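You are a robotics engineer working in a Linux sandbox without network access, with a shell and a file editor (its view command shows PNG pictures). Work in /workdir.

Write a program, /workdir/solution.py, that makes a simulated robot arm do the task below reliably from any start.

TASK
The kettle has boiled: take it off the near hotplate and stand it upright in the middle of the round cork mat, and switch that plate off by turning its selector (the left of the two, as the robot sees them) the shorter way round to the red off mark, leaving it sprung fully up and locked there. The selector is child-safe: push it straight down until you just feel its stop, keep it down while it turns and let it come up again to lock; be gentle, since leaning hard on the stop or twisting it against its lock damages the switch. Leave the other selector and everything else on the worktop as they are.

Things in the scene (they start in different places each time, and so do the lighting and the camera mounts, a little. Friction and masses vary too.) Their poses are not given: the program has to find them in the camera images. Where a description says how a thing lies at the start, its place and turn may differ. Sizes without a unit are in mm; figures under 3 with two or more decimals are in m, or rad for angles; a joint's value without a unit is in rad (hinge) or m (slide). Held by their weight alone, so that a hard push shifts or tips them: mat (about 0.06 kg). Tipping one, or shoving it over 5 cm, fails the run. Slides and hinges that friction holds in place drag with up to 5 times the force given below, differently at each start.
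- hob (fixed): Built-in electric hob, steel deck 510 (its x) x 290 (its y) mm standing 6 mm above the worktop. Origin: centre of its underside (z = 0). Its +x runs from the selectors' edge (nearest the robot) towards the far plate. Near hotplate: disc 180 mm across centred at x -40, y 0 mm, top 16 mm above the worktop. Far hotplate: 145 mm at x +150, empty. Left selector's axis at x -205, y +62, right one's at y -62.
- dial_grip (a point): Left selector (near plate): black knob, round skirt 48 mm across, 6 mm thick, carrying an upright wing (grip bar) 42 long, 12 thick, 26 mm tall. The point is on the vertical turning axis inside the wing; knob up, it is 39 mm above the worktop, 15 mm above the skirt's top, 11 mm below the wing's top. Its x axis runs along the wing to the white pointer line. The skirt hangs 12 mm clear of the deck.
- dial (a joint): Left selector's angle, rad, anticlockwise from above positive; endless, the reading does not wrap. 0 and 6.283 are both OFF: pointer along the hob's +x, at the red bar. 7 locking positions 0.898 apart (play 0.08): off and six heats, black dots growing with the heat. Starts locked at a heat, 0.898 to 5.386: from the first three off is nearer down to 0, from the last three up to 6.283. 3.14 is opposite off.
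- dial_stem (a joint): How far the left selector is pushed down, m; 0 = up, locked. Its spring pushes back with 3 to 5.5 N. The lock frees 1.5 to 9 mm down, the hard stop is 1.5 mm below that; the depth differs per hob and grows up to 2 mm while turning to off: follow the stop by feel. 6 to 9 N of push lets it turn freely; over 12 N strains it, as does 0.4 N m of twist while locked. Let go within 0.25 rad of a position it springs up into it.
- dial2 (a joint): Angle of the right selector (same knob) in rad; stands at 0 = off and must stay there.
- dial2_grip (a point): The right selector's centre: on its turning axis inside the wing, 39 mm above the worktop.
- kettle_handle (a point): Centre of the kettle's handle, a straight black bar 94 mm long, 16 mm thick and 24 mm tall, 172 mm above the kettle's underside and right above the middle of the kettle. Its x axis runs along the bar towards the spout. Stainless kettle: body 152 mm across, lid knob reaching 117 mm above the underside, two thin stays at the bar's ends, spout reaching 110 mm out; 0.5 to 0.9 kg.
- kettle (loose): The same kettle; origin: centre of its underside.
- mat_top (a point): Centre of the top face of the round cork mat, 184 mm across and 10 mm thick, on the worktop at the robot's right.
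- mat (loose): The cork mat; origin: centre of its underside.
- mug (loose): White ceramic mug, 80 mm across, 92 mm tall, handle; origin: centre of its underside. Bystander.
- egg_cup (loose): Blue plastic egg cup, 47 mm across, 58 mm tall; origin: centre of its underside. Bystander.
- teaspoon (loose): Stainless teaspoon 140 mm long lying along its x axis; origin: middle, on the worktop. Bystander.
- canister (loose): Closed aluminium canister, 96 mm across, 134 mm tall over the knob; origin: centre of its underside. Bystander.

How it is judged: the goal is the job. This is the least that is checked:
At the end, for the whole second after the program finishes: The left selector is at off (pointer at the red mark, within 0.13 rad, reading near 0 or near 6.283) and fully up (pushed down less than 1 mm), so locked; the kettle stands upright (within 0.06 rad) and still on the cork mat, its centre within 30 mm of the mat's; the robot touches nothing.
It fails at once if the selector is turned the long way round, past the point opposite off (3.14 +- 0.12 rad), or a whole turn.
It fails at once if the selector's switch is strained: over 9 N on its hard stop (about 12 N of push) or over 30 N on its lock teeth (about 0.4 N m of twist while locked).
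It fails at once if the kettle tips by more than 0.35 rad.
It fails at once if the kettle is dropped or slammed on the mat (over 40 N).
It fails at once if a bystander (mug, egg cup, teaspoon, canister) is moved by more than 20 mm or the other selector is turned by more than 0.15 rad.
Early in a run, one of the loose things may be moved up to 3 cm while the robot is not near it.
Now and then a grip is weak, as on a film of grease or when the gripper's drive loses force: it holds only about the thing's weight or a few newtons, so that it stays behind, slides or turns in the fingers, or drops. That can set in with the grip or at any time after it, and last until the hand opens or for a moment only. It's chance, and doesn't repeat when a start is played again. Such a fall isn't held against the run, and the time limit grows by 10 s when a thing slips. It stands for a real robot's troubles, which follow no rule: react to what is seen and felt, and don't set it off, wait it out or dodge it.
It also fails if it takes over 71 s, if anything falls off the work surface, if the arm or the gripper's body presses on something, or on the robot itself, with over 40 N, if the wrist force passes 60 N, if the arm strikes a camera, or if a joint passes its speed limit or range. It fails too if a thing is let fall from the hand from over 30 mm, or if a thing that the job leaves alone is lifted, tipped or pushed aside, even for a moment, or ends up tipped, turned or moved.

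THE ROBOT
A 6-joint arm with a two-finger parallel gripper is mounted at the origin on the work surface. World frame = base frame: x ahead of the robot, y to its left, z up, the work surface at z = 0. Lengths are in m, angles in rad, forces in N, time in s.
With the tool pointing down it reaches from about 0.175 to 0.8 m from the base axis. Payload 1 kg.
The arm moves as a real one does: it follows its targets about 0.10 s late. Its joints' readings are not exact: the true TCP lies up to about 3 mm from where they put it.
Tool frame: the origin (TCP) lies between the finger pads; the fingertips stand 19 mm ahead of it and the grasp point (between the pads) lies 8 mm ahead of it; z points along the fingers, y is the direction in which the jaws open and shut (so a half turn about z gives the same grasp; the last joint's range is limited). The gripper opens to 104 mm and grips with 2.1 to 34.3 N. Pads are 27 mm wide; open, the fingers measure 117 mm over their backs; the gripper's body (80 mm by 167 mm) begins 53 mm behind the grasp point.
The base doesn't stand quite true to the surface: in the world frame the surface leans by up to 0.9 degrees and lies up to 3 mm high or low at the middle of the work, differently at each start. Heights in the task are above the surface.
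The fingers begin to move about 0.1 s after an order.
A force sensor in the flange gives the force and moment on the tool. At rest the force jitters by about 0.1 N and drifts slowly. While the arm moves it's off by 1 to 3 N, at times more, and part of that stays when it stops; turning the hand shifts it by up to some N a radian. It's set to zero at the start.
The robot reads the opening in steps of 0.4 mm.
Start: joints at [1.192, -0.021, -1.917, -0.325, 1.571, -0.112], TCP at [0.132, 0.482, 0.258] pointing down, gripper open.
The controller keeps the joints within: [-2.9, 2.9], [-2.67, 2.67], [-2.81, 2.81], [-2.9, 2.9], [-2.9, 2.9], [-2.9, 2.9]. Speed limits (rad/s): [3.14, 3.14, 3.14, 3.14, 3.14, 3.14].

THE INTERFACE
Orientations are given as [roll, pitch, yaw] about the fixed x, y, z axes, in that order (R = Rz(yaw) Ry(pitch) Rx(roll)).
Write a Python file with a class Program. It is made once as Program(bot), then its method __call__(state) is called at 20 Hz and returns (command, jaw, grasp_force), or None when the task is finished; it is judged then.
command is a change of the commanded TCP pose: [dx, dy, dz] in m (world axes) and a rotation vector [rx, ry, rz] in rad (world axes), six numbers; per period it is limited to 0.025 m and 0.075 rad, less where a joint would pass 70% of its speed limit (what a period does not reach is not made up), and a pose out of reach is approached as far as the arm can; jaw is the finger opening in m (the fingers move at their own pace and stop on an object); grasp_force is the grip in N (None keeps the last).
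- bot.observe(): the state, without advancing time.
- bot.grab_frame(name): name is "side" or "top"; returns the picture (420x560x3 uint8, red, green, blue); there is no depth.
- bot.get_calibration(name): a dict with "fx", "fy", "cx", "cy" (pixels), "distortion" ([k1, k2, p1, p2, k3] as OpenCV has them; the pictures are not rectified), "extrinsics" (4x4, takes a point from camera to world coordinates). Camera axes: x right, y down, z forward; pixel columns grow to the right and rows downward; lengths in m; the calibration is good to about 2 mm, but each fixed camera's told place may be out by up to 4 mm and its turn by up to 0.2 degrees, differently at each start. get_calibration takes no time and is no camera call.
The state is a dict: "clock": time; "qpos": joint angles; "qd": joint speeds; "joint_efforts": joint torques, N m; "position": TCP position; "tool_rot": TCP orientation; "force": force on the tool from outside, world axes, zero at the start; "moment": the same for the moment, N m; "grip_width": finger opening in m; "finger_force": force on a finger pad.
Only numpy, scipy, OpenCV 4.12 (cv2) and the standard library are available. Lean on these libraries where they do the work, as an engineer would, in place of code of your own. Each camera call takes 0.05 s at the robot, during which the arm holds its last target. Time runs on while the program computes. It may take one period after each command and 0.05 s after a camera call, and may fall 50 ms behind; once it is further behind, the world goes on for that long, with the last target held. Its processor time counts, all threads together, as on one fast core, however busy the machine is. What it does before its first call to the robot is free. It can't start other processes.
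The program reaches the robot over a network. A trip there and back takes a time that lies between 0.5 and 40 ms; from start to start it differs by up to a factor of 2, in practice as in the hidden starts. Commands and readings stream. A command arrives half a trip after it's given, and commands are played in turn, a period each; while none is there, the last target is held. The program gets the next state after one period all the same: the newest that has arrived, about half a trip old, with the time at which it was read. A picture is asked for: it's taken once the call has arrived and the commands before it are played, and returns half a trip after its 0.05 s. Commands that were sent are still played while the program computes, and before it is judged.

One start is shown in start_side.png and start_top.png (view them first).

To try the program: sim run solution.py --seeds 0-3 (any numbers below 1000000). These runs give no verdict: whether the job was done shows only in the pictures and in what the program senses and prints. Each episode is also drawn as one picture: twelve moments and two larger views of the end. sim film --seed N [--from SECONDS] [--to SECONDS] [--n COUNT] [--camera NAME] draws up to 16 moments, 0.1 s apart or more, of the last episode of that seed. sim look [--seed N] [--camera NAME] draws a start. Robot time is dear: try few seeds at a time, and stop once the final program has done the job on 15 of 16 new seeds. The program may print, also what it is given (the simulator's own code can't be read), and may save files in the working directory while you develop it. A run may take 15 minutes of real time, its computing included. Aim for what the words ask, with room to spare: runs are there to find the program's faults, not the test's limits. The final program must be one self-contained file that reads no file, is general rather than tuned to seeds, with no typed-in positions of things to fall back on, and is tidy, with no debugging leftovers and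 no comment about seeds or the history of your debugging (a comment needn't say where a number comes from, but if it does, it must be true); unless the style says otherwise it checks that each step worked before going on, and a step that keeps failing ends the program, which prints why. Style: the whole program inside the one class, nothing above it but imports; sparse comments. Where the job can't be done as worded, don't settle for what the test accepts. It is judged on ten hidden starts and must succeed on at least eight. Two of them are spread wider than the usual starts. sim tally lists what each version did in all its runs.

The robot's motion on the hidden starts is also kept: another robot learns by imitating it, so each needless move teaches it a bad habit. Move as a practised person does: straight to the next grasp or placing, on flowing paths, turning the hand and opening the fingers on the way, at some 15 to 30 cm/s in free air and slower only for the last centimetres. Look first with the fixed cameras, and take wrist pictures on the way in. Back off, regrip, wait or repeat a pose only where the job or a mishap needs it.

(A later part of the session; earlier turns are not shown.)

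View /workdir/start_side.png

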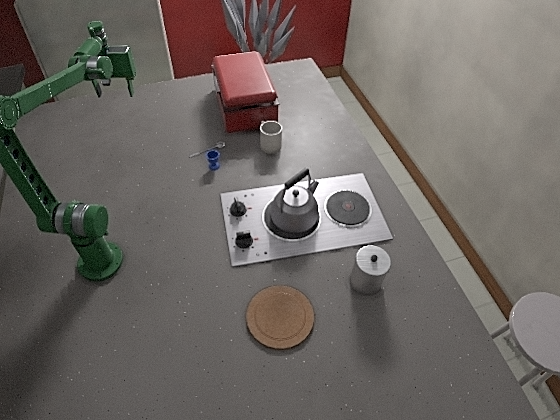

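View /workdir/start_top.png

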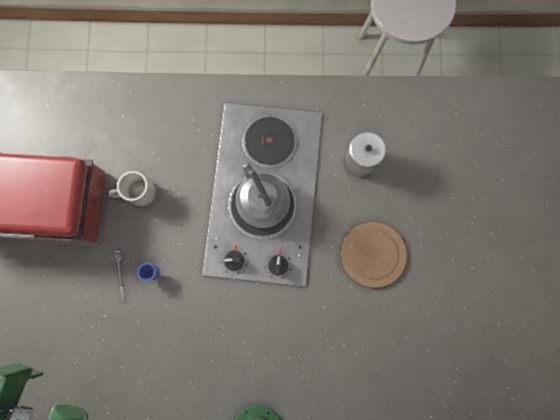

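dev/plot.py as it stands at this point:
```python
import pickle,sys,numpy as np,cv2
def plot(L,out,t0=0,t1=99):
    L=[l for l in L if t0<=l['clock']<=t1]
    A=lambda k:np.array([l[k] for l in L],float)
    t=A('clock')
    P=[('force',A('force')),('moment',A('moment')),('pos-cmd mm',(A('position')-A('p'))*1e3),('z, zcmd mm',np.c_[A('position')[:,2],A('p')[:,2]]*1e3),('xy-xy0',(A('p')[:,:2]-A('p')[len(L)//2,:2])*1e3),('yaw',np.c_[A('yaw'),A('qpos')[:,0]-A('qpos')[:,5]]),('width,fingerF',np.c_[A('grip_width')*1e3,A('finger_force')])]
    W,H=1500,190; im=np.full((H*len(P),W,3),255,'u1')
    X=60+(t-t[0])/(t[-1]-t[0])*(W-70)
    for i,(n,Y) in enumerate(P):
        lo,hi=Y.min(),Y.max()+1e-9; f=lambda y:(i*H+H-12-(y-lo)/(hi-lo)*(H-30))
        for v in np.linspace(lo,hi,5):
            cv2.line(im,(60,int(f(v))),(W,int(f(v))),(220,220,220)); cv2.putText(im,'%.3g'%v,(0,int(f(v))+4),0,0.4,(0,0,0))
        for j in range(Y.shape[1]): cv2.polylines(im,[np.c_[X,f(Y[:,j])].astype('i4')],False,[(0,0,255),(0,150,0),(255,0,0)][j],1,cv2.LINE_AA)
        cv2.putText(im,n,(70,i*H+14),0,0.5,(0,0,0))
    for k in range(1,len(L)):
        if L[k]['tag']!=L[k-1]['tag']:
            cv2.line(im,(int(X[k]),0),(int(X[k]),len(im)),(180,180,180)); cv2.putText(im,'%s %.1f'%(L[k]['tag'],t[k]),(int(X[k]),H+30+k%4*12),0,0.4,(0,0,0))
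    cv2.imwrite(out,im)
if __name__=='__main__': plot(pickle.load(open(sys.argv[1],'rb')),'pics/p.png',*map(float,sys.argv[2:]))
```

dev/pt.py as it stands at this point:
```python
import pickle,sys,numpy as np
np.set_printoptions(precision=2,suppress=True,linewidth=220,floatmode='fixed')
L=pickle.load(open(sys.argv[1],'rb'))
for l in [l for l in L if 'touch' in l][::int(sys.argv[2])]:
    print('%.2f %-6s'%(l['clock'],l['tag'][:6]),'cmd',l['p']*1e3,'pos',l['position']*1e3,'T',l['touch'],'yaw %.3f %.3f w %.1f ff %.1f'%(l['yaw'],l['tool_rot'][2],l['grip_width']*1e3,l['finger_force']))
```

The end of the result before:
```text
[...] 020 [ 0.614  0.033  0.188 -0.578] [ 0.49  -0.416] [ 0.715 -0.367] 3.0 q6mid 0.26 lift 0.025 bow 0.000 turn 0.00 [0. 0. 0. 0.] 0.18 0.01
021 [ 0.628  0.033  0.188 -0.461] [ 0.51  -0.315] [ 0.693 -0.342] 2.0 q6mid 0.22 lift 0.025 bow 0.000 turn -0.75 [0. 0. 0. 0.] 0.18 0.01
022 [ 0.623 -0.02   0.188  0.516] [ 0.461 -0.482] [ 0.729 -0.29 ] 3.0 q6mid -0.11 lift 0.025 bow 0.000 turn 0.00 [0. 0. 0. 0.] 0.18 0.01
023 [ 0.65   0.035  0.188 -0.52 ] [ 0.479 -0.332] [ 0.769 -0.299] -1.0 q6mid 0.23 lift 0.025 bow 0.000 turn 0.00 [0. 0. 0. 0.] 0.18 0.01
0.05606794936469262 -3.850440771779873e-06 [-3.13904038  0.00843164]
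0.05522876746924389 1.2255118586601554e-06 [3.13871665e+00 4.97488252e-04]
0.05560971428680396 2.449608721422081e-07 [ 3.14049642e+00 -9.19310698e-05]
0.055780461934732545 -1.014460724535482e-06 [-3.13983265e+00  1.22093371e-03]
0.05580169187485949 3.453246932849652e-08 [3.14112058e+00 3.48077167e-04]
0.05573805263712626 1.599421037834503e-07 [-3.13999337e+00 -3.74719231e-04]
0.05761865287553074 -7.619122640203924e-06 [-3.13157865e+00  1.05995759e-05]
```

```bash
cd /workdir; sed -i 's/15 \* height/30 * height/' solution.py; python3 - <<'E'
s=open('dev/mk.sh').read()
s=s.replace("*s.notes)","'resid',np.round([l['touch'] for l in s.log if 'touch' in l][-1],1) if hasattr(s,'zero') else '',np.round(s.touch(6),1) if hasattr(s,'zero') else '',*s.notes)")
open('dev/mk.sh','w').write(s)
E
dev/mk.sh; sim run dev/inst.py --seeds 0,15,16,21
```

```text
seed 0: ran (21.01 s)
  peaks (forces smoothed over 0.04 s; joint_speed as a share of its limit): {'wrist_N': 9.47, 'joint_speed': 0.36}
  printed:
    Done: kettle on the mat, plate switched off.
    log 5 maxpush 9.8 twistpush 4.9..9.8 maxM 0.05 maxlat 3.4 q6 2.51 resid [-0.9 -0.2 -0.9 -0. ] [-0.1  0.1  0.1 -0. ] dial=3.0 matmoved=[ 0.003 -0.017] onmat=True off=[-5. -9.] dm=[-0.  0.] dial=0.0
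seed 15: ran (21.21 s, 0.05 s of it while the program computed)
  peaks (forces smoothed over 0.04 s; joint_speed as a share of its limit): {'wrist_N': 8.65, 'joint_speed': 0.67}
  printed:
    Done: kettle on the mat, plate switched off.
    log 3 maxpush 8.5 twistpush 4.8..8.5 maxM 0.11 maxlat 3.3 q6 2.88 resid [ 0.8 -0.5 -0.3  0. ] [ 0.5 -0.1 -0.4  0. ] dial=-3.0 matmoved=[0.019 0.016] onmat=True off=[-3. -4.] dm=[0. 0.] dial=-0.0
seed 16: ran (21.91 s, 0.05 s of it while the program computed)
  peaks (forces smoothed over 0.04 s; joint_speed as a share of its limit): {'wrist_N': 10.12, 'joint_speed': 0.35}
  printed:
    Done: kettle on the mat, plate switched off.
    log 4 maxpush 9.7 twistpush 5.7..9.7 maxM 0.11 maxlat 4.3 q6 1.68 resid [-0.4  0.3  0.3 -0.1] [ 0.6 -0.  -0.2 -0.1] dial=2.0 matmoved=[-0.007 -0.017] onmat=True off=[-3. -9.] dm=[1. 1.] dial=0.0
seed 21: ran (22.46 s, 0.05 s of it while the program computed)
  peaks (forces smoothed over 0.04 s; joint_speed as a share of its limit): {'wrist_N': 11.45, 'joint_speed': 0.35}
  printed:
    Done: kettle on the mat, plate switched off.
    log 2 maxpush 9.6 twistpush 5.2..9.6 maxM 0.06 maxlat 6.3 q6 2.44 resid [ 0.1 -0.2 -1.2  0. ] [ 0.2 -0.2 -0.1  0. ] dial=3.0 matmoved=[ 0.016 -0.026] onmat=True off=[3. 0.] dm=[-1.  1.] dial=0.0
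seed 0 drawn, picture: /workdir/pics/film_31_0.png
seed 15 drawn, picture: /workdir/pics/film_31_15.png
seed 16 drawn, picture: /workdir/pics/film_31_16.png
seed 21 drawn, picture: /workdir/pics/film_31_21.png
4 run
```

```bash
cd /workdir; python3 dev/plot.py logs/l3.pkl; python3 -c "
import pickle,numpy as np
np.set_printoptions(precision=2,suppress=True)
L=pickle.load(open('logs/l3.pkl','rb'))
for l in L:
  if abs(l['qd']).max()>1.4: print(l['clock'],l['tag'],l['qd'],l['qpos'])"; python3 dev/pt.py logs/l4.pkl 2
```

View /workdir/pics/p.png

View /workdir/pics/film_31_15.png

```text
4.0583 close [ 0.01  0.    0.01  0.01  0.16 -2.1 ] [-0.08  0.35 -1.68 -0.46  1.57  0.17]
12.21 close  cmd [498.27  78.03  51.00] pos [498.20  78.88  50.67] T [-0.15  0.11  0.13  0.01] yaw 1.718 1.718 w 45.1 ff 0.0
12.31 close  cmd [498.27  78.03  51.00] pos [498.15  78.77  50.54] T [-0.10  0.33  0.28 -0.01] yaw 1.718 1.718 w 38.7 ff 0.0
12.41 close  cmd [498.27  78.03  51.00] pos [498.27  78.55  50.56] T [-0.25 -0.01  0.06  0.00] yaw 1.718 1.718 w 14.0 ff 3.1
12.51 close  cmd [498.27  78.03  51.00] pos [499.04  78.69  51.09] T [ 5.64  0.27 -2.23 -0.02] yaw 1.718 1.712 w 12.5 ff 3.0
12.61 turn_s cmd [498.86  77.83  51.00] pos [499.25  78.72  51.10] T [ 7.00  1.02 -3.93 -0.03] yaw 1.718 1.712 w 12.1 ff 11.0
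12.71 press  cmd [499.30  77.81  50.75] pos [499.35  78.73  51.05] T [ 4.22  0.65 -1.25 -0.02] yaw 1.718 1.713 w 12.1 ff 11.0
12.81 press  cmd [499.60  77.85  50.25] pos [499.45  78.74  50.76] T [ 1.29 -0.20  2.66 -0.02] yaw 1.718 1.715 w 12.1 ff 11.0
12.91 press  cmd [499.71  77.84  49.75] pos [499.50  78.75  50.09] T [ 1.00  0.11  2.90 -0.00] yaw 1.718 1.716 w 12.1 ff 11.0
13.01 press  cmd [499.81  77.88  49.25] pos [499.53  78.75  49.40] T [ 1.18  0.27  3.09 -0.00] yaw 1.718 1.717 w 12.1 ff 11.0
13.11 press  cmd [499.91  77.91  48.75] pos [499.56  78.76  48.76] T [ 0.95  0.07  2.82 -0.01] yaw 1.718 1.717 w 12.1 ff 11.0
13.21 press  cmd [499.98  77.90  48.25] pos [499.56  78.75  48.11] T [ 0.48 -0.10  3.28 -0.00] yaw 1.718 1.718 w 12.1 ff 11.0
13.31 press  cmd [500.04  77.89  47.75] pos [499.57  78.76  47.53] T [ 0.78 -0.06  3.73  0.00] yaw 1.718 1.718 w 12.1 ff 11.0
13.41 press  cmd [500.09  77.89  47.25] pos [499.60  78.77  46.97] T [ 0.21 -0.01  3.89 -0.00] yaw 1.718 1.718 w 12.1 ff 11.0
13.51 press  cmd [500.13  77.89  46.79] pos [499.60  78.76  46.43] T [0.40 0.11 4.21 0.01] yaw 1.718 1.718 w 12.1 ff 11.0
13.61 press  cmd [500.15  77.87  46.36] pos [499.60  78.75  45.93] T [ 0.08 -0.40  4.56  0.01] yaw 1.718 1.718 w 12.1 ff 11.0
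13.71 press  cmd [500.14  77.83  45.94] pos [499.61  78.76  45.49] T [-0.13 -0.23  4.26  0.00] yaw 1.718 1.719 w 12.1 ff 11.0
13.81 press  cmd [500.09  77.79  45.51] pos [499.65  78.75  45.10] T [-0.62 -0.40  4.28  0.01] yaw 1.718 1.723 w 12.1 ff 11.0
13.91 press  cmd [499.97  77.76  45.05] pos [499.64  78.76  44.69] T [-1.70 -0.42  4.27  0.01] yaw 1.718 1.721 w 12.1 ff 11.0
14.01 press  cmd [499.78  77.70  44.62] pos [499.69  78.76  44.36] T [-2.05 -0.51  4.33 -0.01] yaw 1.718 1.721 w 12.1 ff 11.0
14.11 press  cmd [499.54  77.65  44.19] pos [499.67  78.72  44.05] T [-2.51 -0.40  4.18 -0.01] yaw 1.718 1.720 w 12.1 ff 11.0
14.21 press  cmd [499.29  77.64  43.79] pos [499.63  78.68  43.81] T [-2.45  0.11  4.50  0.01] yaw 1.718 1.719 w 12.1 ff 11.0
14.31 press  cmd [499.08  77.67  43.40] pos [499.58  78.68  43.60] T [-1.93  0.54  4.50  0.00] yaw 1.718 1.719 w 12.1 ff 11.0
14.41 press  cmd [498.91  77.73  43.00] pos [499.55  78.65  43.37] T [-1.71  0.92  4.55  0.01] yaw 1.718 1.718 w 12.1 ff 11.0
14.51 press  cmd [498.75  77.82  42.66] pos [499.58  78.64  43.24] T [-1.67  0.92  5.33  0.01] yaw 1.718 1.718 w 12.1 ff 11.0
14.61 press  cmd [498.56  77.90  42.47] pos [499.58  78.64  43.17] T [-2.11  0.71  6.05  0.00] yaw 1.718 1.718 w 12.1 ff 11.0
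14.71 press  cmd [498.33  77.97  42.35] pos [499.56  78.65  43.15] T [-2.33  0.58  6.57  0.00] yaw 1.718 1.718 w 12.1 ff 11.0
14.81 press  cmd [498.11  78.04  42.26] pos [499.54  78.64  43.15] T [-2.05  0.52  6.76  0.01] yaw 1.718 1.718 w 12.1 ff 11.0
14.91 press  cmd [497.94  78.11  42.12] pos [499.51  78.64  43.15] T [-1.55  0.71  6.55  0.01] yaw 1.718 1.717 w 12.1 ff 11.0
15.01 press  cmd [497.81  78.18  42.01] pos [499.51  78.64  43.18] T [-1.20  0.61  6.53  0.00] yaw 1.718 1.717 w 12.1 ff 11.0
15.11 press  cmd [497.72  78.26  41.88] pos [499.48  78.64  43.16] T [-0.78  0.75  6.50  0.00] yaw 1.718 1.717 w 12.1 ff 11.0
15.21 press  cmd [497.63  78.34  41.77] pos [499.48  78.63  43.13] T [-0.92  0.64  6.67  0.00] yaw 1.718 1.717 w 12.1 ff 11.0
15.31 twist  cmd [497.53  78.40  41.69] pos [499.47  78.63  43.12] T [-0.94  0.60  6.92  0.01] yaw 1.710 1.716 w 12.1 ff 11.0
15.41 twist  cmd [497.45  78.46  41.61] pos [499.43  78.63  43.09] T [-0.94  0.73  7.12  0.02] yaw 1.686 1.705 w 12.1 ff 11.0
15.51 twist  cmd [497.32  78.50  41.56] pos [499.37  78.60  43.06] T [-1.39  0.35  6.89  0.00] yaw 1.655 1.681 w 12.1 ff 11.0
15.61 twist  cmd [497.18  78.53  41.54] pos [499.25  78.59  42.98] T [-1.24  0.35  7.55  0.01] yaw 1.613 1.649 w 12.1 ff 11.0
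15.71 twist  cmd [497.00  78.58  41.69] pos [499.09  78.58  42.87] T [-1.71  0.50  9.22  0.01] yaw 1.558 1.605 w 12.1 ff 11.0
15.81 twist  cmd [496.71  78.60  41.84] pos [498.90  78.56  42.75] T [-2.22  0.18  9.05 -0.01] yaw 1.485 1.548 w 12.1 ff 11.0
15.91 twist  cmd [496.27  78.66  42.09] pos [498.58  78.59  42.65] T [-2.40  0.59  9.71  0.00] yaw 1.389 1.472 w 12.1 ff 11.0
16.01 twist  cmd [495.81  78.76  42.14] pos [498.17  78.64  42.66] T [-0.93  0.08  7.67 -0.01] yaw 1.279 1.376 w 12.1 ff 11.0
16.11 twist  cmd [495.42  78.93  42.07] pos [497.75  78.75  42.61] T [-0.04  0.81  7.19 -0.02] yaw 1.169 1.269 w 12.1 ff 11.0
16.21 twist  cmd [495.06  79.20  42.00] pos [497.34  78.89  42.48] T [-0.57  1.37  7.71 -0.02] yaw 1.059 1.160 w 12.1 ff 11.0
16.31 twist  cmd [494.63  79.48  41.95] pos [496.95  79.10  42.40] T [-0.69  0.24  7.10 -0.01] yaw 0.949 1.050 w 12.1 ff 11.0
16.41 twist  cmd [494.26  79.80  41.80] pos [496.60  79.35  42.33] T [ 0.12  0.37  6.71 -0.02] yaw 0.839 0.940 w 12.1 ff 11.0
16.51 twist  cmd [493.98  80.18  41.68] pos [496.26  79.63  42.22] T [ 0.10  1.42  6.95 -0.03] yaw 0.729 0.830 w 12.1 ff 11.0
16.61 twist  cmd [493.68  80.60  41.58] pos [495.97  79.96  42.12] T [-0.79  0.17  7.31 -0.05] yaw 0.619 0.720 w 12.1 ff 11.0
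16.71 twist  cmd [493.40  81.02  41.49] pos [495.67  80.31  42.04] T [-0.06  0.32  7.03 -0.05] yaw 0.509 0.610 w 12.1 ff 11.0
16.81 twist  cmd [493.21  81.39  41.40] pos [495.45  80.67  41.97] T [-0.07 -0.15  7.14 -0.05] yaw 0.399 0.500 w 12.1 ff 11.0
16.91 twist  cmd [493.02  81.80  41.35] pos [495.27  81.06  41.91] T [-0.35 -0.22  7.42 -0.06] yaw 0.289 0.390 w 12.1 ff 11.0
17.01 twist  cmd [492.87  82.19  41.25] pos [495.13  81.47  41.88] T [-0.61  0.18  7.03 -0.07] yaw 0.188 0.282 w 12.1 ff 11.0
17.11 twist  cmd [492.78  82.59  41.11] pos [495.05  81.85  41.87] T [-0.04  0.98  6.71 -0.08] yaw 0.103 0.183 w 12.1 ff 11.0
17.21 twist  cmd [492.77  82.93  40.98] pos [494.99  82.18  41.88] T [ 0.57  0.77  6.64 -0.08] yaw 0.033 0.099 w 12.1 ff 11.0
17.31 twist  cmd [492.78  83.19  40.84] pos [494.95  82.46  41.89] T [-0.15  0.44  6.44 -0.10] yaw -0.020 0.031 w 12.1 ff 11.0
17.41 twist  cmd [492.80  83.39  40.62] pos [494.97  82.67  41.92] T [ 0.52  0.43  6.04 -0.09] yaw -0.057 -0.022 w 12.1 ff 11.0
17.51 twist  cmd [492.87  83.52  40.38] pos [494.96  82.81  41.90] T [ 0.67  0.71  5.79 -0.08] yaw -0.076 -0.057 w 12.1 ff 11.0
17.61 twist  cmd [492.89  83.55  40.23] pos [495.00  82.88  41.82] T [-0.53  0.35  6.51 -0.09] yaw -0.077 -0.074 w 12.1 ff 11.0
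17.71 twist  cmd [492.80  83.57  40.17] pos [495.00  82.92  41.76] T [-0.99  0.20  7.07 -0.09] yaw -0.077 -0.079 w 12.1 ff 11.0
17.81 let_up cmd [492.73  83.61  41.37] pos [495.05  82.94  41.74] T [ 0.80  0.63  4.83 -0.10] yaw -0.077 -0.080 w 12.1 ff 4.0
17.91 let_up cmd [492.83  83.66  42.57] pos [494.93  82.95  41.99] T [ 1.70  0.76  4.56 -0.10] yaw -0.077 -0.080 w 12.1 ff 4.0
18.01 let_up cmd [493.09  83.71  43.77] pos [494.56  83.00  42.77] T [ 3.39  0.33  3.91 -0.09] yaw -0.077 -0.080 w 12.1 ff 4.0
18.11 let_up cmd [493.42  83.75  44.97] pos [494.12  83.03  43.60] T [ 3.44  0.69  4.09 -0.09] yaw -0.077 -0.080 w 12.1 ff 4.0
18.21 let_up cmd [493.77  83.82  46.17] pos [493.81  83.08  44.44] T [ 3.64  0.48  3.97 -0.10] yaw -0.077 -0.080 w 12.1 ff 4.0
18.31 let_up cmd [494.14  83.86  47.37] pos [493.81  83.08  45.46] T [ 3.84  0.19  2.97 -0.10] yaw -0.077 -0.080 w 12.1 ff 4.0
18.41 let_up cmd [494.50  83.90  48.57] pos [493.87  83.08  46.44] T [ 3.39  0.45  2.86 -0.09] yaw -0.077 -0.080 w 12.1 ff 4.0
18.51 let_up cmd [494.82  83.96  49.77] pos [493.90  83.13  47.43] T [ 2.63  0.68  2.70 -0.10] yaw -0.077 -0.080 w 12.1 ff 4.0
18.61 let_up cmd [495.07  84.00  50.97] pos [493.95  83.22  48.45] T [ 2.57  0.16  2.61 -0.10] yaw -0.077 -0.079 w 12.1 ff 4.0
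18.71 let_up cmd [495.30  83.97  52.17] pos [494.00  83.25  49.48] T [ 1.78 -0.36  3.07 -0.11] yaw -0.077 -0.079 w 12.1 ff 4.0
18.81 releas cmd [495.39  83.94  52.77] pos [493.59  83.32  49.67] T [ 3.82 -1.41 -2.55 -0.10] yaw -0.077 -0.083 w 12.1 ff 4.0
18.91 releas cmd [495.39  83.94  52.77] pos [493.19  84.97  49.92] T [ 4.21 -1.38 -4.33 -0.10] yaw -0.077 -0.081 w 18.2 ff 0.0
```

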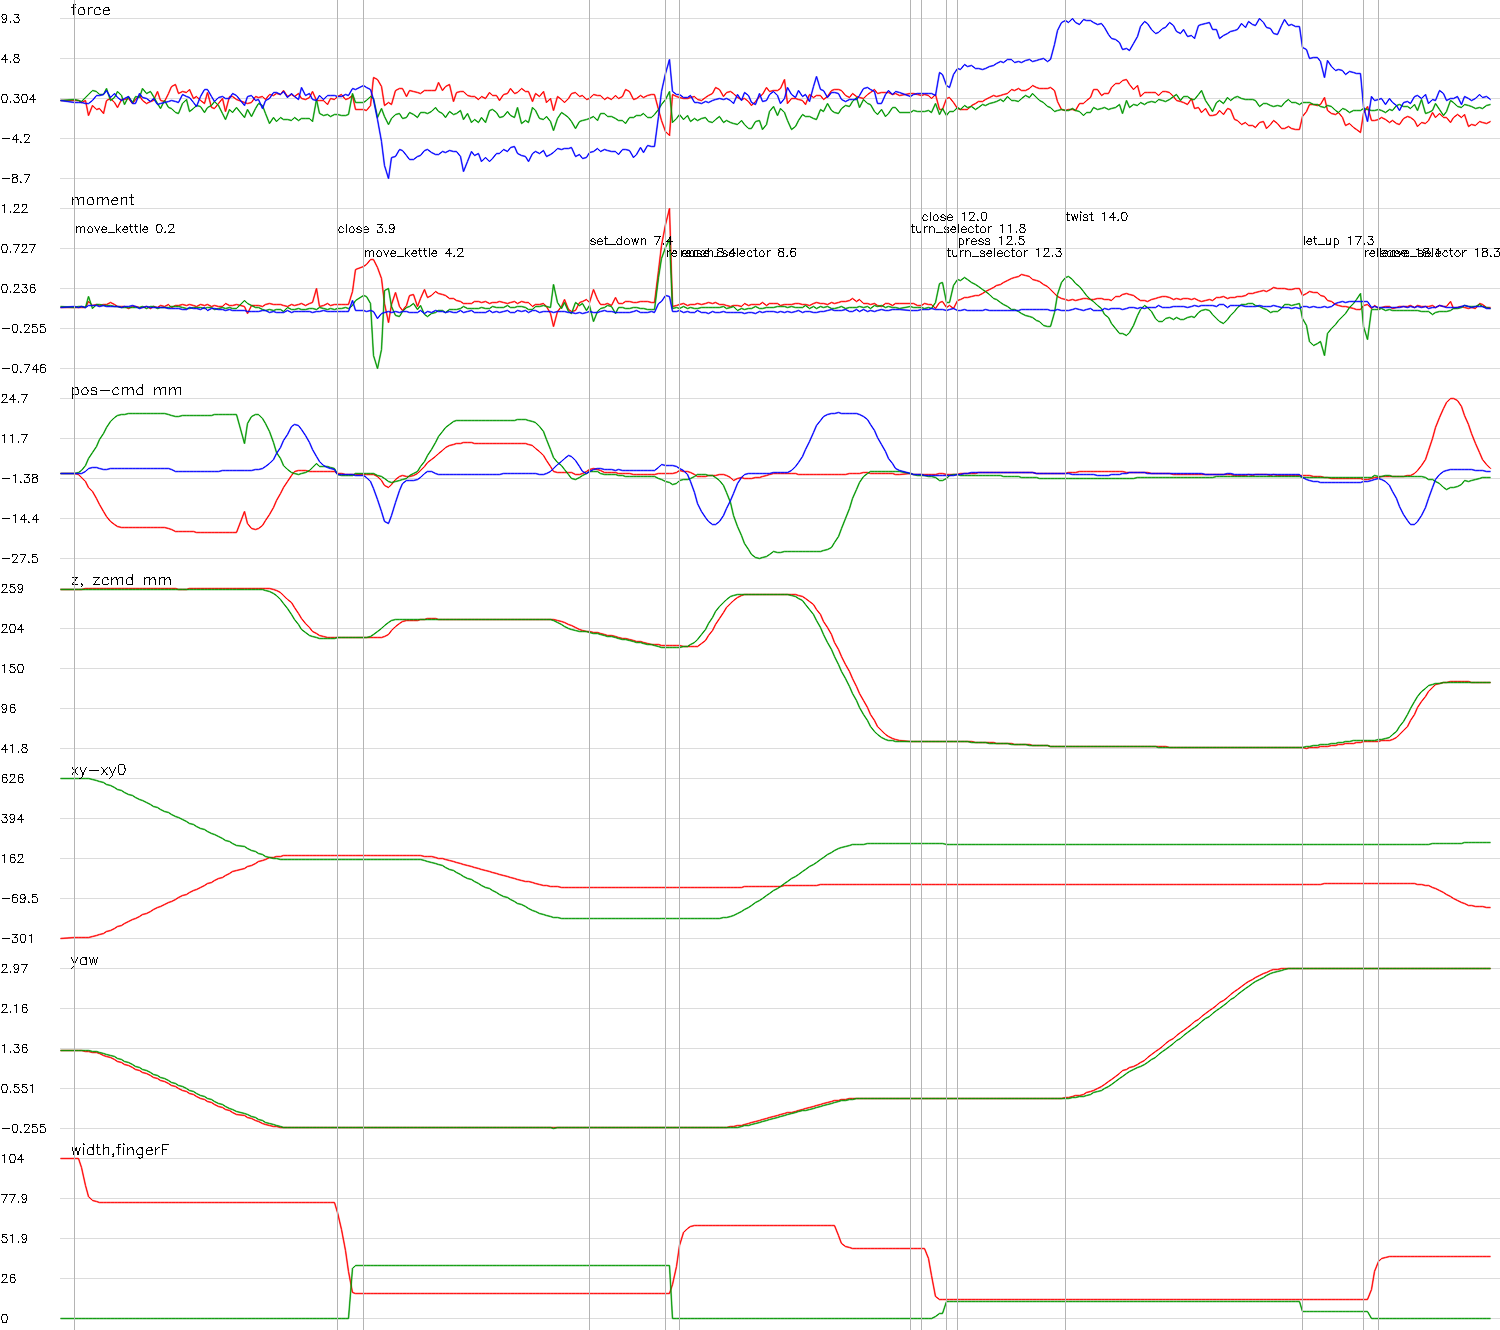

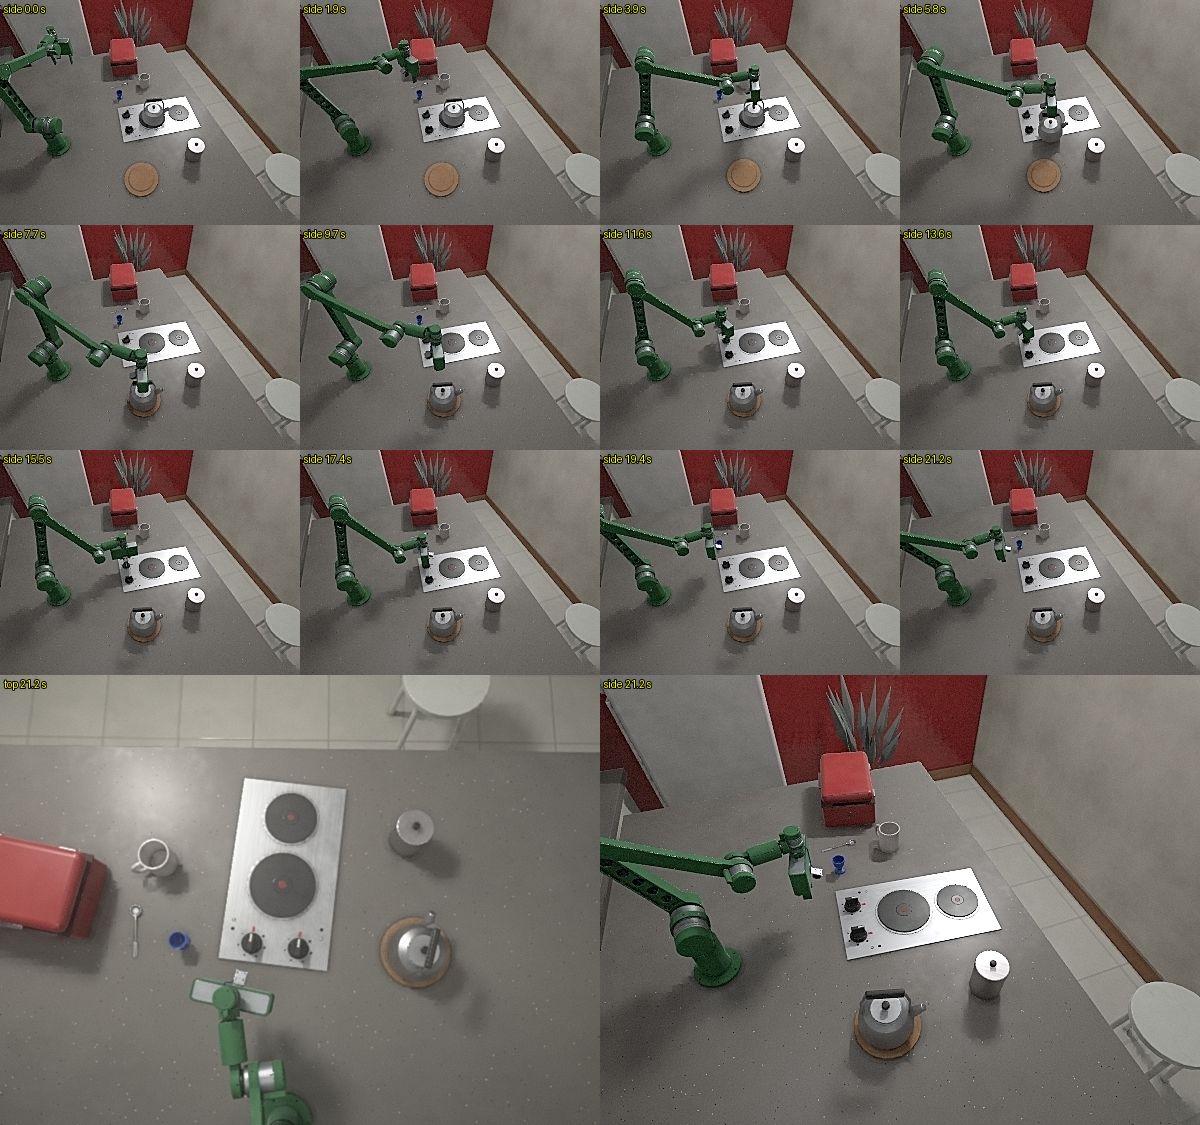

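```bash
cd /workdir; cat > dev/dr.py <<'E'
import pickle,glob,numpy as np
np.set_printoptions(precision=3,suppress=True,linewidth=200)
for f in ['log0.pkl']+sorted(glob.glob('logs/l*.pkl')):
    L=[l for l in pickle.load(open(f,'rb')) if l['finger_force']<0.5 and l['grip_width']>0.03]
    y=np.unwrap([l['tool_rot'][2] for l in L]); q6=np.array([l['qpos'][5] for l in L]); M=np.array([l['moment'][2] for l in L]); Z=np.array([l['force'][2] for l in L])
    out=[]
    for v in (M,Z):
      for B in (np.c_[y*0+1],np.c_[y,y*0+1],np.c_[q6,y*0+1],np.c_[np.cos(y),np.sin(y),y*0+1]):
        c=np.linalg.lstsq(B,v,rcond=None)[0]; out.append('%s %.3f'%(c[:-1],np.std(v-B@c)))
    print(f,'span %.1f'%np.ptp(y),'\n  Mz',' | '.join(out[:4]),'\n  Fz',' | '.join(out[4:]))
E
python3 dev/dr.py
```

```text
log0.pkl span 2.9 
  Mz [] 0.022 | [0.015] 0.015 | [-0.012] 0.018 | [-0.003  0.049] 0.006 
  Fz [] 0.418 | [0.035] 0.416 | [-0.036] 0.416 | [-0.03   0.054] 0.416
logs/l0.pkl span 1.2 
  Mz [] 0.009 | [0.014] 0.008 | [-0.003] 0.009 | [0.035 0.045] 0.007 
  Fz [] 0.599 | [0.203] 0.595 | [-0.386] 0.575 | [1.624 1.515] 0.578
logs/l1.pkl span 2.7 
  Mz [] 0.021 | [0.017] 0.014 | [-0.011] 0.018 | [-0.003  0.049] 0.006 
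  Fz [] 0.527 | [0.087] 0.522 | [-0.078] 0.522 | [-0.08   0.106] 0.521
logs/l2.pkl span 3.4 
  Mz [] 0.018 | [-0.012] 0.012 | [0.01] 0.014 | [ 0.018 -0.006] 0.011 
  Fz [] 0.560 | [0.081] 0.553 | [-0.082] 0.554 | [-0.14  -0.007] 0.554
logs/l3.pkl span 3.2 
  Mz [] 0.027 | [0.019] 0.017 | [-0.012] 0.024 | [-0.021  0.047] 0.009 
  Fz [] 0.526 | [-0.099] 0.513 | [0.09] 0.517 | [ 0.156 -0.068] 0.511
logs/l4.pkl span 1.8 
  Mz [] 0.034 | [0.057] 0.009 | [-0.03] 0.027 | [-0.055  0.033] 0.009 
  Fz [] 0.560 | [0.071] 0.559 | [-0.115] 0.555 | [0.08  0.185] 0.558
logs/l5.pkl span 2.7 
  Mz [] 0.021 | [0.017] 0.015 | [-0.011] 0.019 | [-0.001  0.053] 0.006 
  Fz [] 0.531 | [0.064] 0.529 | [-0.053] 0.529 | [-0.093  0.011] 0.528
```

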